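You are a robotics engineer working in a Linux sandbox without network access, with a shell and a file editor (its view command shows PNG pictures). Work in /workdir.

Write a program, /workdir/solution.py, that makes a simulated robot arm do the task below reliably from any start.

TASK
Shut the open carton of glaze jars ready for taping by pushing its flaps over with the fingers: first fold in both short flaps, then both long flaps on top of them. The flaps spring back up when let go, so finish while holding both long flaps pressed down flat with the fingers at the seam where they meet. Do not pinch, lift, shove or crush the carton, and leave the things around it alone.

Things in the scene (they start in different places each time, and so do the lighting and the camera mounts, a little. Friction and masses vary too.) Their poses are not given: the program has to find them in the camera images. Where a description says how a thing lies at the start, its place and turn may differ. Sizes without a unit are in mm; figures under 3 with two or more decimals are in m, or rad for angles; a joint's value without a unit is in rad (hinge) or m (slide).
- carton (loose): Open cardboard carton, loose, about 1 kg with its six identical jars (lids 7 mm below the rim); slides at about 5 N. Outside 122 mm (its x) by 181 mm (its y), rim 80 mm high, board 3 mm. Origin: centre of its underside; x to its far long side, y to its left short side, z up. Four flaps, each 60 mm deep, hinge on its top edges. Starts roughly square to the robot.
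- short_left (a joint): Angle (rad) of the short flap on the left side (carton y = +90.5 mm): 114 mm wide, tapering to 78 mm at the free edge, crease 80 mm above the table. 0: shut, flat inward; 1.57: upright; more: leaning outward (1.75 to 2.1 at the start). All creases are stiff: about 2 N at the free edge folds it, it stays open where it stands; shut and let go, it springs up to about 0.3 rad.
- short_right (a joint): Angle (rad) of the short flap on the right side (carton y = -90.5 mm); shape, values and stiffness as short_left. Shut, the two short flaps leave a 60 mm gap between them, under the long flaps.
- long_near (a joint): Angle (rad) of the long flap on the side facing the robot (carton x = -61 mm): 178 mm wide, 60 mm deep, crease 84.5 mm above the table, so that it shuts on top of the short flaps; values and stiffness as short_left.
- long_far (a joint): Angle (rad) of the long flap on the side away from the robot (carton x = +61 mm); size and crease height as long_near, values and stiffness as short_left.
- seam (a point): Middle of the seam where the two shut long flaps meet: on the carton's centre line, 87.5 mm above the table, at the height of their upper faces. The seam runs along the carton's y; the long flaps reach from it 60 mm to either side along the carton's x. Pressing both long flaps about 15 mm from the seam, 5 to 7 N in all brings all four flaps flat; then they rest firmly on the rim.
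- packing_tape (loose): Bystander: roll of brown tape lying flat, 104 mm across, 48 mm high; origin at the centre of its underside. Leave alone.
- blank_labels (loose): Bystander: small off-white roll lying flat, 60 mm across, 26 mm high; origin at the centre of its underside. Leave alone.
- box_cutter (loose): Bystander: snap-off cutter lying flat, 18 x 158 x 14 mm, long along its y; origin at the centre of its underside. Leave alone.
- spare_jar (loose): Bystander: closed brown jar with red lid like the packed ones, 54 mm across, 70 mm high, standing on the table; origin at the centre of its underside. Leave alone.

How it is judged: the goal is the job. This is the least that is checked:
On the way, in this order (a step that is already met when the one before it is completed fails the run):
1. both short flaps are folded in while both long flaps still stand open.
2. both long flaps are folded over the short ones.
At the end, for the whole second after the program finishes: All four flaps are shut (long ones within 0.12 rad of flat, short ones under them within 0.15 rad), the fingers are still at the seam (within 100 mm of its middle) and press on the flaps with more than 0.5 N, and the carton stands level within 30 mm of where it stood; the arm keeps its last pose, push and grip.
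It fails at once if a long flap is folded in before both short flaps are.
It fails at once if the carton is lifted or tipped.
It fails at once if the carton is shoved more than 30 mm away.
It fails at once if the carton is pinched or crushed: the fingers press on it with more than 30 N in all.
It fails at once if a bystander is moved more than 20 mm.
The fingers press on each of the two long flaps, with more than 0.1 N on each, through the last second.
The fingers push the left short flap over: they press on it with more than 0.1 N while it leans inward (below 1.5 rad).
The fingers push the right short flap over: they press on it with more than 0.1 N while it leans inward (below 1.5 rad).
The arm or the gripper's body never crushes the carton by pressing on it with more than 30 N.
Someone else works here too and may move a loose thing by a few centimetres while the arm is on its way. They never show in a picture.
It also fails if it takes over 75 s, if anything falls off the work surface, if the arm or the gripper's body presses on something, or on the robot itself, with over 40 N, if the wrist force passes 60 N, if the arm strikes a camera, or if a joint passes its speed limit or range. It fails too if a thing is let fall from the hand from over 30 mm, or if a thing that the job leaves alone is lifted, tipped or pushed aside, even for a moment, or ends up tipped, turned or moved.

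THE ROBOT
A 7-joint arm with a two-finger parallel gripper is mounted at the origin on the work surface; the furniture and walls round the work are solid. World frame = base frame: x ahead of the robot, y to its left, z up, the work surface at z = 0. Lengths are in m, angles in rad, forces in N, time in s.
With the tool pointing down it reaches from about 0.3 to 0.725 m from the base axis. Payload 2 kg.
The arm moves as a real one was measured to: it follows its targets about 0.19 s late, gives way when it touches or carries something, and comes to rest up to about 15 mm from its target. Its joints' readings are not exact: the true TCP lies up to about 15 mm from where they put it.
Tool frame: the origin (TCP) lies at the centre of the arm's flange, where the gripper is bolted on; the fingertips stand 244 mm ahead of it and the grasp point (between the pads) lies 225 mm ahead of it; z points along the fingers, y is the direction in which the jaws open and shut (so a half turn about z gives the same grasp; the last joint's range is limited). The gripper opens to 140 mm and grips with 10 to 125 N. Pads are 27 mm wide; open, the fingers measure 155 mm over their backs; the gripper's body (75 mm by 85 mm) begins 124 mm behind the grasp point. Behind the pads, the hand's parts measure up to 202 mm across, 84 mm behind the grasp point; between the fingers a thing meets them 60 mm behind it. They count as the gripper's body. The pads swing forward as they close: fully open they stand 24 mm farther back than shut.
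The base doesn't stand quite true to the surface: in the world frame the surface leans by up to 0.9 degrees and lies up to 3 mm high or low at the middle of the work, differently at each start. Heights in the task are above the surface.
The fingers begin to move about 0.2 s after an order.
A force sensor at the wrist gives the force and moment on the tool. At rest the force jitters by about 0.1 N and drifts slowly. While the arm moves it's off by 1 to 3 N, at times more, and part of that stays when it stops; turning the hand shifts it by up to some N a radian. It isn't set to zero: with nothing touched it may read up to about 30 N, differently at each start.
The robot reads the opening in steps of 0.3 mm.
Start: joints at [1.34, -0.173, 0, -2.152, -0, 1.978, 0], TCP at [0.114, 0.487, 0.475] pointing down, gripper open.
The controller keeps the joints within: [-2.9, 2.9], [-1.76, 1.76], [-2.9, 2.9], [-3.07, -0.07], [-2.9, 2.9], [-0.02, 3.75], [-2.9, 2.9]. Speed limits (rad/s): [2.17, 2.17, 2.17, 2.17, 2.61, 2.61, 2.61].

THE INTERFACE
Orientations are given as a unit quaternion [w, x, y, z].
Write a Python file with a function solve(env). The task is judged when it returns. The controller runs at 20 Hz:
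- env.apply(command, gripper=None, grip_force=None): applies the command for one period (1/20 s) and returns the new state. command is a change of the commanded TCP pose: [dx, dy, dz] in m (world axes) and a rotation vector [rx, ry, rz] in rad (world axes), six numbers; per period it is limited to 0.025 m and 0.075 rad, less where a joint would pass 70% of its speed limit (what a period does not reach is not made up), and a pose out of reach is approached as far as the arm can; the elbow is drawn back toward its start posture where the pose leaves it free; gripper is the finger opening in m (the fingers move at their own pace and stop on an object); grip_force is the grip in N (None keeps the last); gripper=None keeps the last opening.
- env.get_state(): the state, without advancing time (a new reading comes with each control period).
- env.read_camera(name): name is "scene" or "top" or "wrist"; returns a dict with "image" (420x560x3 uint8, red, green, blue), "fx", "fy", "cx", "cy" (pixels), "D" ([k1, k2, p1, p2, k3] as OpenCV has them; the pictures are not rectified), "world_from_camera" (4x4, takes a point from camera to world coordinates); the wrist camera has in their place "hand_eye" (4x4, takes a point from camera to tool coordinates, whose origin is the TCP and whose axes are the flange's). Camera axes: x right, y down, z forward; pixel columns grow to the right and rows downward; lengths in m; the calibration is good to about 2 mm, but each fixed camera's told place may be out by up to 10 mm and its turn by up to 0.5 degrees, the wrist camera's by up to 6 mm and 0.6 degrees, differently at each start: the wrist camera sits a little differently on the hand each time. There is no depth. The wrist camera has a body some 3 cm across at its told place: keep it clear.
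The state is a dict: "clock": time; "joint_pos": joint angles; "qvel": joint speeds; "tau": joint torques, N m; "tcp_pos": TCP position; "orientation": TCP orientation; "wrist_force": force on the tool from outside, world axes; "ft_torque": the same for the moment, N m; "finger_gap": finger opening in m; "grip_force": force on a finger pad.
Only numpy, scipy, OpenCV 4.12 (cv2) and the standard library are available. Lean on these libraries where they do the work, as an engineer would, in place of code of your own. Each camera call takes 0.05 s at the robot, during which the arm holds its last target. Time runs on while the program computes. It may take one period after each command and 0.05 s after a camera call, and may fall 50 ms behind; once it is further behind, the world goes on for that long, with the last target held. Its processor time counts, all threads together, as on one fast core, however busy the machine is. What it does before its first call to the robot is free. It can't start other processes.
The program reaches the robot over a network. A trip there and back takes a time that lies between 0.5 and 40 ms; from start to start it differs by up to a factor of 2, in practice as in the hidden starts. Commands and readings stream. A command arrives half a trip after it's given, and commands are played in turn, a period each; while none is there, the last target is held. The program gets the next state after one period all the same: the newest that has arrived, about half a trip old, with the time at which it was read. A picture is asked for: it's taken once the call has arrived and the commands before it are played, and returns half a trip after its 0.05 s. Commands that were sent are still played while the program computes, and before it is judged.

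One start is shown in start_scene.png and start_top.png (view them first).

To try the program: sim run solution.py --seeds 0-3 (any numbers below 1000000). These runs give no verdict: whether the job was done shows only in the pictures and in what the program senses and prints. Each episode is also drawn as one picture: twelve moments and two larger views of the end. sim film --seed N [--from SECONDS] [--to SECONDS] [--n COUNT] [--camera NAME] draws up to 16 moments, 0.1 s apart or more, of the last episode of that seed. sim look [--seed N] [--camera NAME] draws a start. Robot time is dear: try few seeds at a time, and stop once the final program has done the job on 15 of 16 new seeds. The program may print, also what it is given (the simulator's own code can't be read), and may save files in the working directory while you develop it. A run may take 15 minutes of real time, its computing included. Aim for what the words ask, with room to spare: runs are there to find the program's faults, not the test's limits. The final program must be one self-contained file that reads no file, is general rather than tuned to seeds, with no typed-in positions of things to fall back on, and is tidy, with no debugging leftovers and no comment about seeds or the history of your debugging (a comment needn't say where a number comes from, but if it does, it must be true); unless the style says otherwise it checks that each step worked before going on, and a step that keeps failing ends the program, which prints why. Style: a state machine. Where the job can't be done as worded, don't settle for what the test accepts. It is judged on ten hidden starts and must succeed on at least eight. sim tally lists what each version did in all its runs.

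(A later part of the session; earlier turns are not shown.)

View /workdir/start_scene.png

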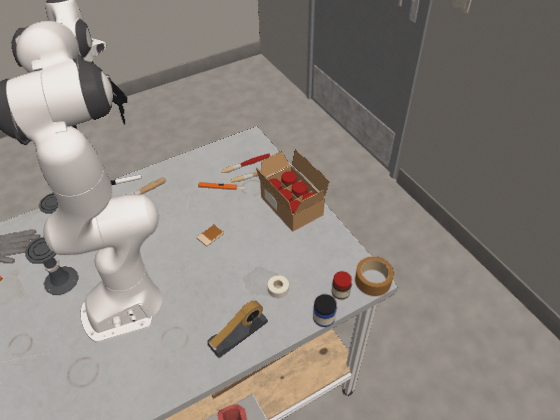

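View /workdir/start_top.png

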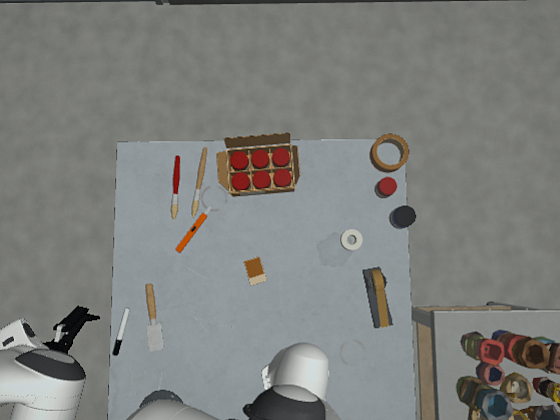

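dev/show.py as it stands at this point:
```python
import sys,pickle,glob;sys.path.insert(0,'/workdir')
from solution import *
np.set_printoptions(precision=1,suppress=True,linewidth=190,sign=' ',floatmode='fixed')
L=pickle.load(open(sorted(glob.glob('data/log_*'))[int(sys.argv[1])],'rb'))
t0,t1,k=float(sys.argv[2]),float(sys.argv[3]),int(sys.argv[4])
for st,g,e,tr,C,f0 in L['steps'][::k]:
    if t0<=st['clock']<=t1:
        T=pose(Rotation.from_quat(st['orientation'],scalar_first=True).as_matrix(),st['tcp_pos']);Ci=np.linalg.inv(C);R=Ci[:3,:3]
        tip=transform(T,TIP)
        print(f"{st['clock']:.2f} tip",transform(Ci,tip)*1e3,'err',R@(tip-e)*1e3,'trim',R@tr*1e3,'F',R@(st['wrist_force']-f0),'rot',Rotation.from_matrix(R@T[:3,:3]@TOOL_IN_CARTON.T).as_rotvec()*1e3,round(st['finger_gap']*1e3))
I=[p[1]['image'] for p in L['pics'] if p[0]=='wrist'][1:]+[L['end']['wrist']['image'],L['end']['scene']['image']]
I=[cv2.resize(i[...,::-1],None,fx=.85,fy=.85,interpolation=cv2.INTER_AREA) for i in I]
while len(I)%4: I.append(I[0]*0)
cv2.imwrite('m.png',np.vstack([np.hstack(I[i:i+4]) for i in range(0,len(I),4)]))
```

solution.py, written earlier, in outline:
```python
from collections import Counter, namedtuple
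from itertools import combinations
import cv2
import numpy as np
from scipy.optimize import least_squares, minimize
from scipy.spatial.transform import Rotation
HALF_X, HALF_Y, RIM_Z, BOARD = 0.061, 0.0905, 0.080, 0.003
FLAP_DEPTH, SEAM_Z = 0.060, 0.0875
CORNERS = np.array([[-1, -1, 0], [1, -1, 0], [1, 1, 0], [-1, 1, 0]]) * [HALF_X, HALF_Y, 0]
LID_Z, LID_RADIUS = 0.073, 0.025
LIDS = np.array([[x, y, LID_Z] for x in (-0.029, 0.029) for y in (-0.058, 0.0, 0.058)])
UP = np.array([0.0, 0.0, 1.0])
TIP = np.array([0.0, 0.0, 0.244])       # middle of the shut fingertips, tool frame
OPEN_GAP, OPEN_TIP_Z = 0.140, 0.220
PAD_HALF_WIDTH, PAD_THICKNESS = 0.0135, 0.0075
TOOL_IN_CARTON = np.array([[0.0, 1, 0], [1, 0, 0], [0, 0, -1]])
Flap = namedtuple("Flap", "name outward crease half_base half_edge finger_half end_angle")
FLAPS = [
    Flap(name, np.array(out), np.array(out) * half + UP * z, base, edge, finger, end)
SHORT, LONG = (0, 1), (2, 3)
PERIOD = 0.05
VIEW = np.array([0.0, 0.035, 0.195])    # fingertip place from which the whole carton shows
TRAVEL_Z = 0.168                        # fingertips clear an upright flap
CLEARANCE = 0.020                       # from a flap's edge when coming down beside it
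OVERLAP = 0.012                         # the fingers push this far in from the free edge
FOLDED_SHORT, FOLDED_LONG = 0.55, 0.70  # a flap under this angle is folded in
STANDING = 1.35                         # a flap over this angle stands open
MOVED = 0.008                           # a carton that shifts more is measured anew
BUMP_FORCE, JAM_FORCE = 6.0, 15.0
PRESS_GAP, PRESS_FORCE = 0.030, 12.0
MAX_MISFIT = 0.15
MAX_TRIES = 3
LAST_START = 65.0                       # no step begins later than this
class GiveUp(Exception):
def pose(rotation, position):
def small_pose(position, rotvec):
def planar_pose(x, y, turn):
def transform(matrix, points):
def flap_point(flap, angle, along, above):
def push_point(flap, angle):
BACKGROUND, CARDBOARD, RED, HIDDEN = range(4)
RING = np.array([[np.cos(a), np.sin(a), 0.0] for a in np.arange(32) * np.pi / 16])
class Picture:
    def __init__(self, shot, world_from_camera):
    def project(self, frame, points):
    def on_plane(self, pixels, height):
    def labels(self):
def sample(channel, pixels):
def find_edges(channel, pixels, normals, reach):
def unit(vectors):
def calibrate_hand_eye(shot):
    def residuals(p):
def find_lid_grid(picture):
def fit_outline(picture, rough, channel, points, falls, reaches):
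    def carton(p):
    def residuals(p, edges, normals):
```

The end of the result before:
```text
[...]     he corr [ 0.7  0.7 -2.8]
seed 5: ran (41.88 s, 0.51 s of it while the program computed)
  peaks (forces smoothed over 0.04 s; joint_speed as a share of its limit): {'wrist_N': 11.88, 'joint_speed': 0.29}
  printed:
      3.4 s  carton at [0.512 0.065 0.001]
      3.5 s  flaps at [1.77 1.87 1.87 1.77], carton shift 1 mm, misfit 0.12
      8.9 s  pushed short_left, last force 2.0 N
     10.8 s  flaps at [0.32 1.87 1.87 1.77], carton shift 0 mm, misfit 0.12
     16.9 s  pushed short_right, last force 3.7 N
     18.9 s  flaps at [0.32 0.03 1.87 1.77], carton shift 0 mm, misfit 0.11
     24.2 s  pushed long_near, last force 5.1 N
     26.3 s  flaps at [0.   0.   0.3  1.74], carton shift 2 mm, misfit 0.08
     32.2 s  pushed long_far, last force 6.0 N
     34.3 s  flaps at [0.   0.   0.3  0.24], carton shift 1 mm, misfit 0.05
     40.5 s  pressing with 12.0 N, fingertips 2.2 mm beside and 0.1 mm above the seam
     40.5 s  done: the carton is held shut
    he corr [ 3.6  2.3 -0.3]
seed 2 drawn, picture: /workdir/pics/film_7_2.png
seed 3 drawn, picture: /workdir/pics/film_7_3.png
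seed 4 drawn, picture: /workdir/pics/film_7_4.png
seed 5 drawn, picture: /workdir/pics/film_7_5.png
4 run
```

```bash
cd /workdir; cat > dev/pk.py <<'E'
import sys,pickle,glob;sys.path.insert(0,'/workdir')
from solution import *
np.set_printoptions(precision=1,suppress=True,linewidth=190)
for f in sorted(glob.glob('data/log_*'))[-int(sys.argv[1]):]:
    L=pickle.load(open(f,'rb'));print(f)
    F=np.array([s[0]['wrist_force']-s[5] for s in L['steps']]);t=np.array([s[0]['clock'] for s in L['steps']]);n=np.linalg.norm(F,axis=1)
    m=t<t[-1]-5
    for i in np.argsort(-n*m)[:3]: print('  ',round(t[i],2),F[i])
    print('  press',n[~m].max().round(1))
E
python3 dev/pk.py 4; python3 dev/show.py -4 20 42 3
```

View /workdir/m.png

```text
data/log_17992157290.pkl
   24.22 [-4.1  1.   4.9]
   32.75 [-1.5  2.8  5.5]
   24.12 [-3.5  1.5  5.1]
  press 12.0
data/log_17992157299.pkl
   32.97 [-2.3  3.   4.9]
   24.3 [-3.2  1.9  4.9]
   32.82 [-2.   3.   4.9]
  press 11.9
data/log_17992157318.pkl
   23.72 [-4.2 -0.5  4.5]
   32.22 [-1.4  2.   5.7]
   32.08 [-1.5  1.6  5.7]
  press 12.4
data/log_17992157370.pkl
   33.04 [-1.3  3.   5.8]
   32.84 [-1.5  3.1  5.7]
   33.09 [-1.3  3.   5.7]
  press 12.0
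20.09 tip [-82.3   7.7 176.6] err [-9.8 -4.1 -0.6] trim [-18.1   0.3   2.3] F [-0.2 -0.6 -1.2] rot [-23.7  31.0  -0.3] 0
20.24 tip [-104.9    1.2  173.8] err [-13.9  -4.7   1.2] trim [-13.3   1.9   0.8] F [-0.8 -0.6 -0.4] rot [-25.5  26.5  -1.2] 0
20.39 tip [-117.1   -2.2  170.0] err [-15.0  -4.6   0.2] trim [-7.3  3.6  0.5] F [-1.1 -1.0 -0.7] rot [-25.0  20.3  -1.6] 0
20.54 tip [-118.1   -2.4  168.7] err [-11.4  -3.4  -0.1] trim [-2.6  4.9  1.0] F [ 0.7  0.1 -0.1] rot [-23.2  14.6  -1.6] 0
20.69 tip [-115.8   -1.8  169.2] err [-7.4 -2.2  0.9] trim [-0.8  5.4  0.4] F [-0.1 -0.4 -0.2] rot [-20.9   8.4  -1.7] 0
20.84 tip [-114.8   -1.3  169.2] err [-5.6 -1.5  1.1] trim [ 0.8  5.8 -0.1] F [ 0.2 -0.2  0.1] rot [-19.6   5.8  -1.5] 0
20.99 tip [-114.0   -0.9  168.3] err [-4.5 -0.9  0.3] trim [ 2.2  6.1 -0.2] F [-0.1  0.2 -0.1] rot [-18.6   4.9  -1.2] 0
21.21 tip [-112.6   -0.3  167.6] err [-3.0 -0.4 -0.4] trim [ 3.2  6.1  0.2] F [ 0.5  0.0 -0.0] rot [-17.6   5.5  -1.2] 0
21.36 tip [-111.6   -0.1  167.4] err [-1.9 -0.1  1.0] trim [ 3.7  6.1 -0.5] F [-0.2  0.1  0.6] rot [-16.9   5.4  -1.4] 0
21.51 tip [-109.4    0.6  164.9] err [ 0.3  0.6  4.2] trim [ 3.6  5.9 -3.8] F [-0.0  0.5  1.1] rot [-15.5   3.2  -1.4] 0
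21.66 tip [-106.3    1.5  155.7] err [ 3.3  1.5  4.2] trim [ 1.8  5.1 -7.8] F [-0.2 -0.3  1.4] rot [-13.4   0.7  -1.3] 0
21.81 tip [-106.9    1.5  139.6] err [ 2.8  1.5 -2.0] trim [ 0.1  4.4 -8.1] F [ 0.9 -0.2  0.6] rot [-12.3   3.3  -1.5] 0
21.96 tip [-109.8    0.8  126.0] err [-0.1  0.8 -8.0] trim [ 0.4  4.1 -4.2] F [-0.6  0.3 -0.7] rot [-12.6   9.9  -1.9] 0
22.18 tip [-111.0    0.4  122.7] err [-1.5  0.4 -7.9] trim [ 1.9  4.2  0.4] F [-0.2 -0.4  0.4] rot [-12.7  13.9  -2.6] 0
22.32 tip [-109.4    0.7  123.9] err [-1.0  0.7 -5.3] trim [ 2.7  4.0  2.1] F [-0.9  0.3  0.7] rot [-11.7  11.1  -3.1] 0
22.48 tip [-105.9    0.9  126.6] err [-0.1  0.9 -2.0] trim [ 3.1  3.6  2.5] F [-1.1 -0.3  1.1] rot [-9.7  5.0 -4.7] 0
22.62 tip [-101.8    0.9  129.6] err [-0.0  0.9  1.2] trim [ 3.6  3.2  1.5] F [-0.2 -0.3  0.6] rot [-7.3 -1.6 -7.5] 0
22.77 tip [-97.3   0.8 131.1] err [-1.0  0.8  2.7] trim [ 4.9  2.9 -0.1] F [-0.1  0.4  0.5] rot [ -5.4  -4.5 -10.1] 0
22.93 tip [-91.3   0.9 130.9] err [-1.5  0.9  1.5] trim [ 6.6  2.6 -0.6] F [-1.5 -0.4  2.8] rot [ -4.2  -3.7 -10.9] 0
23.07 tip [-83.0   1.3 131.6] err [-0.6  1.3  0.7] trim [ 8.0  2.1 -0.3] F [-1.9  0.1  0.9] rot [ -2.3  -5.3 -10.9] 0
23.23 tip [-72.9   1.3 132.8] err [ 1.4  1.3  0.9] trim [ 8.3  1.5 -0.6] F [-0.8 -0.5  1.3] rot [  0.0  -8.5 -11.4] 0
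23.38 tip [-63.8   1.3 132.4] err [ 2.0  1.3  0.6] trim [ 8.3  1.0 -1.0] F [-0.4 -1.4  1.3] rot [  1.3  -8.6 -11.3] 0
23.52 tip [-55.7   1.2 130.6] err [ 1.4  1.2  0.2] trim [ 8.8  0.6 -1.4] F [-1.6 -0.5  0.8] rot [  1.6  -6.4 -11.1] 0
23.68 tip [-48.5   1.2 127.6] err [ 0.5  1.2  0.1] trim [ 9.6  0.2 -1.9] F [-2.2 -0.7  1.3] rot [  1.2  -2.2 -10.7] 0
23.82 tip [-42.1   1.1 123.6] err [-0.3  1.1  0.2] trim [10.7 -0.2 -2.6] F [-1.4  0.1  1.8] rot [  0.3   3.6 -10.2] 0
23.98 tip [-36.5   1.1 118.8] err [-0.9  1.1  0.3] trim [11.7 -0.6 -3.5] F [-2.1 -0.4  2.0] rot [-1.0 10.3 -9.6] 0
24.12 tip [-31.7   1.1 113.3] err [-0.8  1.1 -0.1] trim [12.5 -1.1 -4.0] F [-3.6  0.6  5.3] rot [-2.0 15.0 -9.1] 0
24.27 tip [-29.3   1.1 109.7] err [-1.8  1.1  1.2] trim [13.5 -1.5 -5.0] F [-4.2  0.6  4.7] rot [-3.1 19.8 -8.5] 0
24.43 tip [-27.0   1.1 105.4] err [-1.8  1.1  1.0] trim [14.5 -1.9 -6.1] F [-4.1  0.2  4.7] rot [-3.3 20.9 -8.0] 0
24.57 tip [-24.9   1.2 100.4] err [-1.1  1.2 -1.2] trim [14.9 -2.3 -5.7] F [-4.2  0.6  4.4] rot [-3.6 21.9 -7.5] 0
24.73 tip [-24.0   1.2  97.5] err [-0.8  1.2 -3.0] trim [15.1 -2.8 -4.0] F [-4.1  0.7  3.5] rot [-4.1 24.3 -7.1] 0
24.88 tip [-22.4   1.0  98.2] err [ 0.7  1.0 -6.6] trim [15.2 -3.2 -0.0] F [-1.6 -0.0  0.6] rot [-3.7 22.3 -7.1] 0
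25.02 tip [-11.3   0.7 106.9] err [ 12.0   0.4 -10.0] trim [10.5 -3.1  7.0] F [ 0.9  0.5  0.5] rot [-0.0  3.0 -8.8] 0
25.18 tip [ -6.9   0.7 125.7] err [16.8  0.1 -8.0] trim [ 1.3 -3.1 13.6] F [ 1.1  0.8 -0.4] rot [ 0.9 -2.3 -9.8] 0
25.32 tip [-11.4  -0.4 152.7] err [12.7 -1.3  2.4] trim [-3.8 -2.5 14.0] F [ 0.4 -0.0  2.4] rot [  1.1  -3.1 -10.2] 0
25.48 tip [-16.7  -0.9 174.9] err [ 7.5 -2.1 14.0] trim [-5.6 -1.4  7.0] F [ 0.0 -0.6  2.5] rot [  2.6 -10.9  -9.0] 0
25.62 tip [-18.0   1.0 180.9] err [ 4.0 -3.4 13.2] trim [-6.0  0.8  0.1] F [ 0.6 -0.9  1.3] rot [  3.4 -17.2  -4.7] 8
25.77 tip [-19.9   6.9 178.5] err [-3.3 -5.0  3.0] trim [-3.1  4.6  1.1] F [-1.2 -0.8  0.7] rot [  1.6 -12.6   6.2] 45
25.93 tip [-14.7  19.8 182.4] err [-4.9 -1.7 -1.3] trim [ 1.4  7.0  4.9] F [-0.3 -0.9  0.2] rot [  2.1 -17.6  12.3] 83
26.07 tip [ -4.5  33.8 193.8] err [-0.3  4.6  3.7] trim [ 2.3  6.2  5.2] F [-1.4  0.5  0.2] rot [  3.4 -21.7  14.9] 120
26.23 tip [   3.3   39.7  200.3] err [ 5.0  7.0  7.3] trim [ 2.3  6.2  5.2] F [ 0.3  0.2  0.9] rot [  4.7 -24.2  15.2] 140
26.38 tip [   5.3   40.3  199.6] err [ 6.0  6.2  5.4] trim [ 2.3  6.2  5.2] F [ 0.3 -0.4  0.4] rot [  4.4 -22.0  15.1] 140
26.52 tip [   5.0   40.2  198.1] err [ 5.3  5.6  3.4] trim [ 2.3  6.2  5.2] F [-0.5 -0.3  0.2] rot [  3.9 -19.3  15.1] 140
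26.83 tip [   4.6   39.8  198.0] err [ 5.2  5.4  3.1] trim [-2.7  2.4  2.6] F [-0.3 -0.2  0.4] rot [  3.9 -19.2  15.8] 140
26.98 tip [   4.6   39.1  197.9] err [ 2.8  5.4  3.6] trim [-3.3  0.1  1.1] F [ 0.1 -0.0  0.2] rot [  3.8 -18.8  14.6] 140
27.13 tip [   5.6   34.5  195.6] err [-5.5  3.8  3.6] trim [ 1.3 -2.1 -1.1] F [-1.5 -0.5  0.3] rot [  3.2 -14.6   5.7] 107
27.28 tip [  16.2   26.7  191.3] err [-11.1   1.4   3.5] trim [10.5 -3.3 -2.9] F [-2.6  1.0 -0.2] rot [  2.8 -10.7  -4.8] 70
27.43 tip [  42.2   17.1  186.3] err [-5.6 -1.5  3.8] trim [16.4 -3.3 -5.3] F [-1.1 -0.7 -0.4] rot [  2.4 -14.0  -8.3] 32
27.58 tip [  73.7    7.5  178.0] err [ 4.9 -4.2  0.8] trim [15.8 -2.0 -6.5] F [ 1.3 -0.8 -2.0] rot [  0.2 -18.7  -9.8] 0
27.73 tip [  99.1    1.0  167.3] err [12.4 -4.9 -5.3] trim [10.9 -0.3 -4.3] F [ 1.1 -0.8  0.6] rot [ -2.7 -20.4 -10.0] 0
27.88 tip [112.5  -1.0 160.4] err [15.2 -3.4 -9.5] trim [ 4.2  1.0  0.5] F [ 0.9 -0.4 -0.3] rot [ -4.2 -19.7  -9.7] 0
28.03 tip [114.0  -0.8 161.1] err [12.4 -1.7 -7.7] trim [-0.8  1.2  4.1] F [-0.5 -0.2  0.0] rot [ -4.8 -16.9  -9.6] 0
28.18 tip [112.7  -0.6 164.7] err [ 9.3 -1.0 -3.6] trim [-3.7  1.5  5.0] F [ 0.4 -0.5 -0.1] rot [ -4.7 -16.0  -9.1] 0
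28.33 tip [ 111.7    0.1  168.3] err [ 7.6 -0.0  0.1] trim [-6.1  1.3  4.1] F [-0.2 -0.1  1.0] rot [ -4.1 -16.6  -7.9] 0
28.48 tip [ 111.0    0.6  169.5] err [ 6.7  0.6  1.4] trim [-8.5  0.9  2.9] F [ 0.0  0.1  0.7] rot [ -3.7 -16.9  -7.1] 0
28.63 tip [ 108.4    0.3  168.1] err [ 4.0  0.3  0.0] trim [-9.9  0.7  2.8] F [-0.3 -0.3 -0.3] rot [ -4.3 -13.0  -6.9] 0
28.84 tip [105.5  -0.0 167.0] err [ 1.0 -0.0 -0.4] trim [-9.2  0.9  3.5] F [-0.2  0.1  0.1] rot [-4.7 -9.3 -6.7] 0
28.99 tip [104.2  -0.1 166.0] err [-0.3 -0.1  2.7] trim [-9.1  0.9  1.2] F [ 0.6 -0.2  0.8] rot [-5.0 -7.0 -6.5] 0
29.14 tip [ 98.8  -0.9 160.2] err [-5.7 -0.9  4.7] trim [-6.8  1.2 -2.6] F [-0.4  0.4  0.6] rot [-6.8  4.1 -6.4] 0
29.29 tip [ 96.5  -1.1 149.4] err [-8.0 -1.1  3.6] trim [-2.5  1.9 -5.8] F [-0.7 -0.5  1.5] rot [-7.3  7.1 -6.1] 0
29.44 tip [ 98.1  -0.8 135.9] err [-6.5 -0.8 -1.7] trim [ 0.1  2.2 -5.6] F [ 0.1  0.4  0.7] rot [-7.8  8.5 -5.8] 0
29.59 tip [ 99.3  -0.6 125.9] err [-5.2 -0.6 -7.3] trim [ 1.6  2.3 -1.7] F [ 0.1 -0.1 -0.4] rot [-8.5 11.6 -5.6] 0
29.74 tip [ 99.9  -0.5 124.9] err [-4.7 -0.5 -6.5] trim [ 3.6  2.5  1.9] F [-0.1  0.2 -0.2] rot [-8.6 11.7 -5.5] 0
29.89 tip [ 104.1    0.2  128.8] err [-0.4  0.2 -1.9] trim [ 3.4  2.4  2.1] F [ 1.2 -1.0  0.6] rot [-7.2  3.2 -5.6] 0
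30.10 tip [ 106.5    0.6  131.0] err [ 2.1  0.6  0.6] trim [ 1.2  2.0  0.5] F [-0.1  0.1  0.2] rot [-6.4 -1.6 -5.6] 0
30.25 tip [ 106.5    0.6  131.0] err [ 3.3  0.6  0.7] trim [-0.3  1.7  0.2] F [-0.2  0.1  0.6] rot [-6.4 -1.6 -5.5] 0
30.40 tip [ 105.4    0.8  130.1] err [ 5.0  0.8 -0.2] trim [-3.1  1.4  0.2] F [ 0.0 -0.5  0.9] rot [-6.6  0.5 -5.0] 0
30.55 tip [ 100.4    0.7  127.4] err [ 4.3  0.7 -2.9] trim [-5.8  1.1  1.5] F [ 0.5 -0.5 -0.5] rot [-7.4  8.1 -4.0] 0
30.70 tip [  92.1    0.4  126.8] err [ 1.7  0.4 -3.5] trim [-7.0  1.0  3.5] F [ 0.0  0.5  0.7] rot [-7.9 15.4 -2.6] 0
30.85 tip [  83.5    0.2  129.5] err [-0.1  0.2 -1.6] trim [-7.5  1.0  4.3] F [-0.2  0.4  0.6] rot [-7.4 17.4 -0.9] 0
31.00 tip [  76.4    0.2  132.5] err [ 0.5  0.2  0.6] trim [-8.6  0.9  3.7] F [ 1.1  0.6 -0.4] rot [-6.0 13.9  0.7] 0
31.15 tip [  68.5    0.3  133.4] err [ 1.0  0.3  1.4] trim [-10.2   0.8   2.8] F [ 1.4 -0.1  0.7] rot [-4.7 11.1  2.8] 0
31.30 tip [  60.0    0.4  133.1] err [ 1.2  0.4  2.4] trim [-11.9   0.6   1.4] F [ 1.5  0.7  1.4] rot [-3.4  7.6  5.1] 0
31.45 tip [  50.2    0.4  131.0] err [-0.3  0.4  2.9] trim [-12.8   0.5  -0.4] F [ 1.4  0.5  2.3] rot [-2.4  6.1  7.8] 0
31.60 tip [  40.4    0.5  126.5] err [-2.6  0.5  2.4] trim [-12.4   0.3  -2.0] F [ 0.2  0.6  3.1] rot [-1.8  6.0 10.7] 0
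31.75 tip [  32.1    0.4  120.1] err [-4.4  0.4  0.8] trim [-11.0   0.1  -2.9] F [ 0.7  0.2  1.9] rot [-1.5  7.0 12.9] 0
31.90 tip [  26.1    0.4  113.2] err [-5.4  0.4 -0.8] trim [-9.1  0.0 -3.0] F [-0.3  1.9  1.5] rot [-1.6  9.0 14.3] 0
32.05 tip [  22.4    0.5  107.6] err [-5.4  0.5 -1.4] trim [-7.2 -0.2 -2.7] F [-0.5  1.8  2.4] rot [-1.6 10.4 14.8] 0
32.20 tip [  20.7    0.5  104.3] err [-4.6  0.5 -0.4] trim [-5.6 -0.4 -2.8] F [-1.4  1.8  3.9] rot [-1.4  9.6 15.1] 0
32.35 tip [  20.6    0.6  103.8] err [-3.3  0.6  2.1] trim [-4.7 -0.6 -4.1] F [-1.5  1.7  4.9] rot [-1.3  9.3 15.2] 0
32.50 tip [  20.4    0.5  103.4] err [-2.8  0.5  3.1] trim [-3.8 -0.8 -5.7] F [-1.6  1.7  5.0] rot [-1.3  9.0 15.2] 0
32.65 tip [  20.2    0.5  102.8] err [-2.7  0.5  3.2] trim [-2.8 -1.0 -7.0] F [-1.8  1.9  5.4] rot [-1.2  8.7 15.2] 0
32.80 tip [  20.0    0.5  102.5] err [-2.8  0.5  3.0] trim [-1.8 -1.2 -8.1] F [-2.1  2.0  5.7] rot [-1.1  8.5 15.2] 0
32.95 tip [  20.0    0.5  102.4] err [-2.7  0.5  0.4] trim [-0.8 -1.4 -7.6] F [-1.7  2.2  5.5] rot [-1.1  8.4 15.2] 0
33.10 tip [  20.6    0.6  103.3] err [-1.6  0.5 -8.6] trim [-0.2 -1.5 -1.7] F [-0.9 -0.1  0.4] rot [-0.8  6.6 15.2] 0
33.25 tip [  24.6    0.8  112.8] err [  3.0   0.6 -15.0] trim [-1.8 -1.8  8.9] F [ 0.1  0.3 -1.1] rot [ 0.6 -2.5 14.4] 0
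33.40 tip [  25.6    0.6  138.7] err [ 4.6  0.3 -6.5] trim [-4.3 -1.9 14.7] F [ 1.3 -0.9  0.1] rot [ 0.2 -3.2 13.9] 0
33.55 tip [  24.8    0.1  168.0] err [ 4.3 -0.3  9.8] trim [-6.2 -1.7  9.6] F [ 1.1 -1.2  3.5] rot [  1.2 -10.8  13.5] 0
33.70 tip [ 23.7  -0.2 180.5] err [ 4.4 -2.4 15.0] trim [-7.8 -0.3  0.9] F [-0.5  0.3  1.4] rot [  2.5 -19.4  13.3] 0
33.85 tip [  19.0    3.0  177.1] err [ 3.5 -5.5  4.4] trim [-10.5   4.0   0.0] F [-1.1  0.5 -0.1] rot [  1.4 -11.9  12.6] 33
34.00 tip [  12.5   16.9  175.8] err [ 2.6 -1.1 -5.3] trim [-11.9   6.6   5.8] F [ 1.0 -0.6  0.2] rot [ 0.9 -6.3 13.5] 70
34.15 tip [   4.3   34.1  184.9] err [-0.4  7.1 -3.6] trim [-12.4   3.5   9.4] F [-0.2  0.1 -0.6] rot [ 0.5 -5.3 16.3] 108
34.30 tip [ -1.3  41.5 197.6] err [-3.2  9.7  5.2] trim [-12.4   3.5   9.4] F [ 0.3  0.4  0.9] rot [  0.8 -10.3  17.7] 140
34.45 tip [ -2.1  41.1 203.7] err [-2.8  7.4  9.7] trim [-12.4   3.5   9.4] F [-0.3 -0.0  1.1] rot [  1.5 -15.3  16.9] 140
34.60 tip [ -2.4  40.8 203.5] err [-2.7  6.3  8.9] trim [-12.4   3.5   9.4] F [-0.3  0.3  0.1] rot [  1.3 -14.7  16.6] 140
34.93 tip [ -3.5  38.6 202.2] err [-3.6  5.4  7.7] trim [-8.9 -0.2 -0.0] F [ 0.3  0.6  1.2] rot [  0.7 -12.0  13.9] 140
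35.08 tip [ -6.8  33.8 197.4] err [-6.9  3.5  5.3] trim [-6.2 -2.3 -2.5] F [-1.1  0.1  0.2] rot [-1.4 -2.1  6.5] 120
35.23 tip [ -8.5  25.7 190.1] err [-8.5  2.1  3.2] trim [-2.0 -4.0 -4.3] F [-0.6 -0.0 -0.4] rot [-2.7  7.5 -5.2] 82
35.38 tip [ -5.3  14.2 180.1] err [-5.3  0.5  1.3] trim [ 0.0 -5.8 -5.9] F [-0.1  1.2  0.9] rot [-1.9  8.3 -9.7] 45
35.53 tip [ -1.8   0.1 167.3] err [-1.8 -5.4  0.2] trim [ 0.0 -4.1 -7.6] F [-1.3  0.4  1.2] rot [ -1.4   8.3 -12.1] 30
35.68 tip [ -0.3  -5.3 150.0] err [-0.3 -7.5 -1.5] trim [-0.5  0.5 -9.5] F [ 1.4  0.2  1.4] rot [ -1.2   6.7 -13.5] 30
35.83 tip [ -1.0  -3.1 129.8] err [-1.0 -4.0 -5.4] trim [-0.2  1.9 -9.2] F [-0.2 -0.2  0.8] rot [-1.4  7.5 -9.1] 30
35.98 tip [ -1.8  -0.9 112.0] err [-1.8 -1.3 -8.3] trim [ 0.6  1.6 -6.9] F [-0.3  0.2  0.8] rot [-1.8 10.1 -4.8] 30
36.13 tip [ -0.7  -0.4 103.0] err [-0.7 -0.5 -5.6] trim [ 1.1  1.5 -4.6] F [-1.3 -1.3  6.7] rot [-1.7  9.9 -4.2] 30
36.28 tip [ -0.7  -0.3 103.0] err [-0.7 -0.4  0.9] trim [ 1.1  1.6 -6.4] F [-1.8 -1.6  5.9] rot [-1.7  9.7 -4.2] 30
36.43 tip [ -0.6  -0.3 102.9] err [-0.6 -0.4  3.6] trim [ 1.3  1.7 -8.6] F [-2.3 -1.6  6.6] rot [-1.7  9.6 -4.2] 30
36.58 tip [ -0.6  -0.3 102.7] err [-0.6 -0.3  4.5] trim [  1.6   1.8 -10.6] F [-2.6 -1.8  7.9] rot [-1.6  9.2 -4.2] 30
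36.73 tip [ -0.3  -0.2 101.8] err [-0.3 -0.3  4.0] trim [  1.7   1.9 -12.3] F [-2.2 -1.9  7.5] rot [-1.3  8.0 -4.2] 30
36.88 tip [  0.3  -0.1 100.0] err [ 0.3 -0.1  2.4] trim [  1.5   2.0 -13.0] F [-1.6 -2.7  7.6] rot [-1.1  7.0 -4.2] 30
37.03 tip [ 0.7 -0.1 98.7] err [ 0.7 -0.1  1.1] trim [  1.3   2.0 -13.2] F [-1.5 -2.5  7.3] rot [-1.1  6.7 -4.2] 30
37.18 tip [ 0.7 -0.1 98.2] err [ 0.7 -0.1  0.7] trim [  1.3   2.0 -13.2] F [-1.3 -2.4  7.5] rot [-1.1  6.6 -4.2] 30
37.33 tip [ 0.8 -0.1 98.2] err [ 0.8 -0.1  0.8] trim [  0.9   2.0 -13.0] F [ 0.0 -0.0 -0.2] rot [-1.0  6.5 -4.2] 30
37.48 tip [ 0.8 -0.1 98.0] err [ 0.8 -0.1  1.3] trim [  0.6   2.0 -13.7] F [ 0.5  0.0 -0.1] rot [-1.0  6.1 -4.2] 30
37.63 tip [ 1.0 -0.0 96.8] err [ 1.0 -0.0  1.6] trim [  0.2   2.0 -14.7] F [ 0.9 -0.3  0.2] rot [-0.6  4.1 -4.3] 30
37.78 tip [  1.6   0.0  94.2] err [ 1.6  0.0  1.1] trim [ -0.4   2.0 -15.5] F [ 0.8 -0.3  0.3] rot [-0.1  1.7 -4.3] 30
37.93 tip [  2.0   0.1  90.7] err [ 2.0  0.1  0.0] trim [ -1.3   1.9 -15.8] F [ 0.8  0.5 -0.4] rot [ 0.3 -0.3 -4.4] 30
38.08 tip [  2.2   0.2  87.4] err [ 2.2  0.2 -0.7] trim [ -2.2   1.9 -15.6] F [ 0.9 -0.1  0.8] rot [ 0.6 -1.7 -4.4] 30
38.23 tip [  2.3   0.2  87.2] err [ 2.3  0.2  1.2] trim [ -3.1   1.8 -16.2] F [-0.0 -0.5  3.4] rot [ 0.7 -2.0 -4.4] 30
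38.38 tip [  2.3   0.2  87.1] err [ 2.3  0.2  2.6] trim [ -3.7   1.7 -17.1] F [-0.5 -0.7  5.3] rot [ 0.7 -2.0 -4.4] 30
38.53 tip [  2.3   0.2  87.1] err [ 2.3  0.2  3.8] trim [ -3.7   1.7 -17.1] F [-0.8 -0.7  6.9] rot [ 0.7 -2.1 -4.4] 30
38.68 tip [  2.3   0.2  87.1] err [ 2.3  0.2  5.1] trim [ -3.7   1.7 -17.1] F [-1.3 -0.8  7.8] rot [ 0.7 -2.2 -4.4] 30
38.83 tip [  2.3   0.2  87.1] err [ 2.3  0.2  6.3] trim [ -3.7   1.7 -17.1] F [-1.5 -0.8  8.8] rot [ 0.7 -2.2 -4.4] 30
38.98 tip [  2.3   0.2  87.0] err [ 2.3  0.2  7.2] trim [ -3.7   1.7 -17.1] F [-1.8 -0.9  9.4] rot [ 0.7 -2.3 -4.4] 30
39.13 tip [  2.3   0.2  87.0] err [ 2.3  0.2  8.0] trim [ -3.7   1.7 -17.1] F [-1.8 -0.8 10.0] rot [ 0.7 -2.3 -4.4] 30
39.28 tip [  2.3   0.2  87.0] err [ 2.3  0.2  8.7] trim [ -3.7   1.7 -17.1] F [-2.2 -0.7 10.2] rot [ 0.7 -2.3 -4.4] 30
39.43 tip [  2.3   0.2  87.0] err [ 2.3  0.2  9.2] trim [ -3.7   1.7 -17.1] F [-2.0 -1.1 10.6] rot [ 0.8 -2.4 -4.4] 30
39.58 tip [  2.3   0.2  87.0] err [ 2.3  0.2  9.6] trim [ -3.7   1.7 -17.1] F [-2.0 -1.0 11.0] rot [ 0.8 -2.4 -4.4] 30
39.73 tip [  2.3   0.2  87.0] err [ 2.3  0.2  9.9] trim [ -3.7   1.7 -17.1] F [-2.4 -0.8 11.3] rot [ 0.8 -2.4 -4.4] 30
39.88 tip [  2.3   0.2  87.0] err [  2.3   0.2  10.2] trim [ -3.7   1.7 -17.1] F [-2.3 -1.0 11.3] rot [ 0.8 -2.4 -4.4] 30
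40.03 tip [  2.3   0.2  87.0] err [  2.3   0.2  10.4] trim [ -3.7   1.7 -17.1] F [-2.2 -1.0 11.8] rot [ 0.8 -2.4 -4.4] 30
40.18 tip [  2.3   0.2  87.0] err [  2.3   0.2  10.6] trim [ -3.7   1.7 -17.1] F [-2.4 -1.1 11.4] rot [ 0.8 -2.4 -4.4] 30
40.33 tip [  2.3   0.2  87.0] err [  2.3   0.2  10.6] trim [ -3.7   1.7 -17.1] F [-2.1 -1.0 11.5] rot [ 0.8 -2.4 -4.4] 30
40.48 tip [  2.3   0.2  87.0] err [  2.3   0.2  10.7] trim [ -3.7   1.7 -17.1] F [-2.4 -1.2 11.6] rot [ 0.8 -2.4 -4.4] 30
40.63 tip [  2.3   0.2  87.0] err [  2.3   0.2  10.7] trim [ -3.7   1.7 -17.1] F [-2.5 -1.0 11.7] rot [ 0.8 -2.4 -4.4] 30
```

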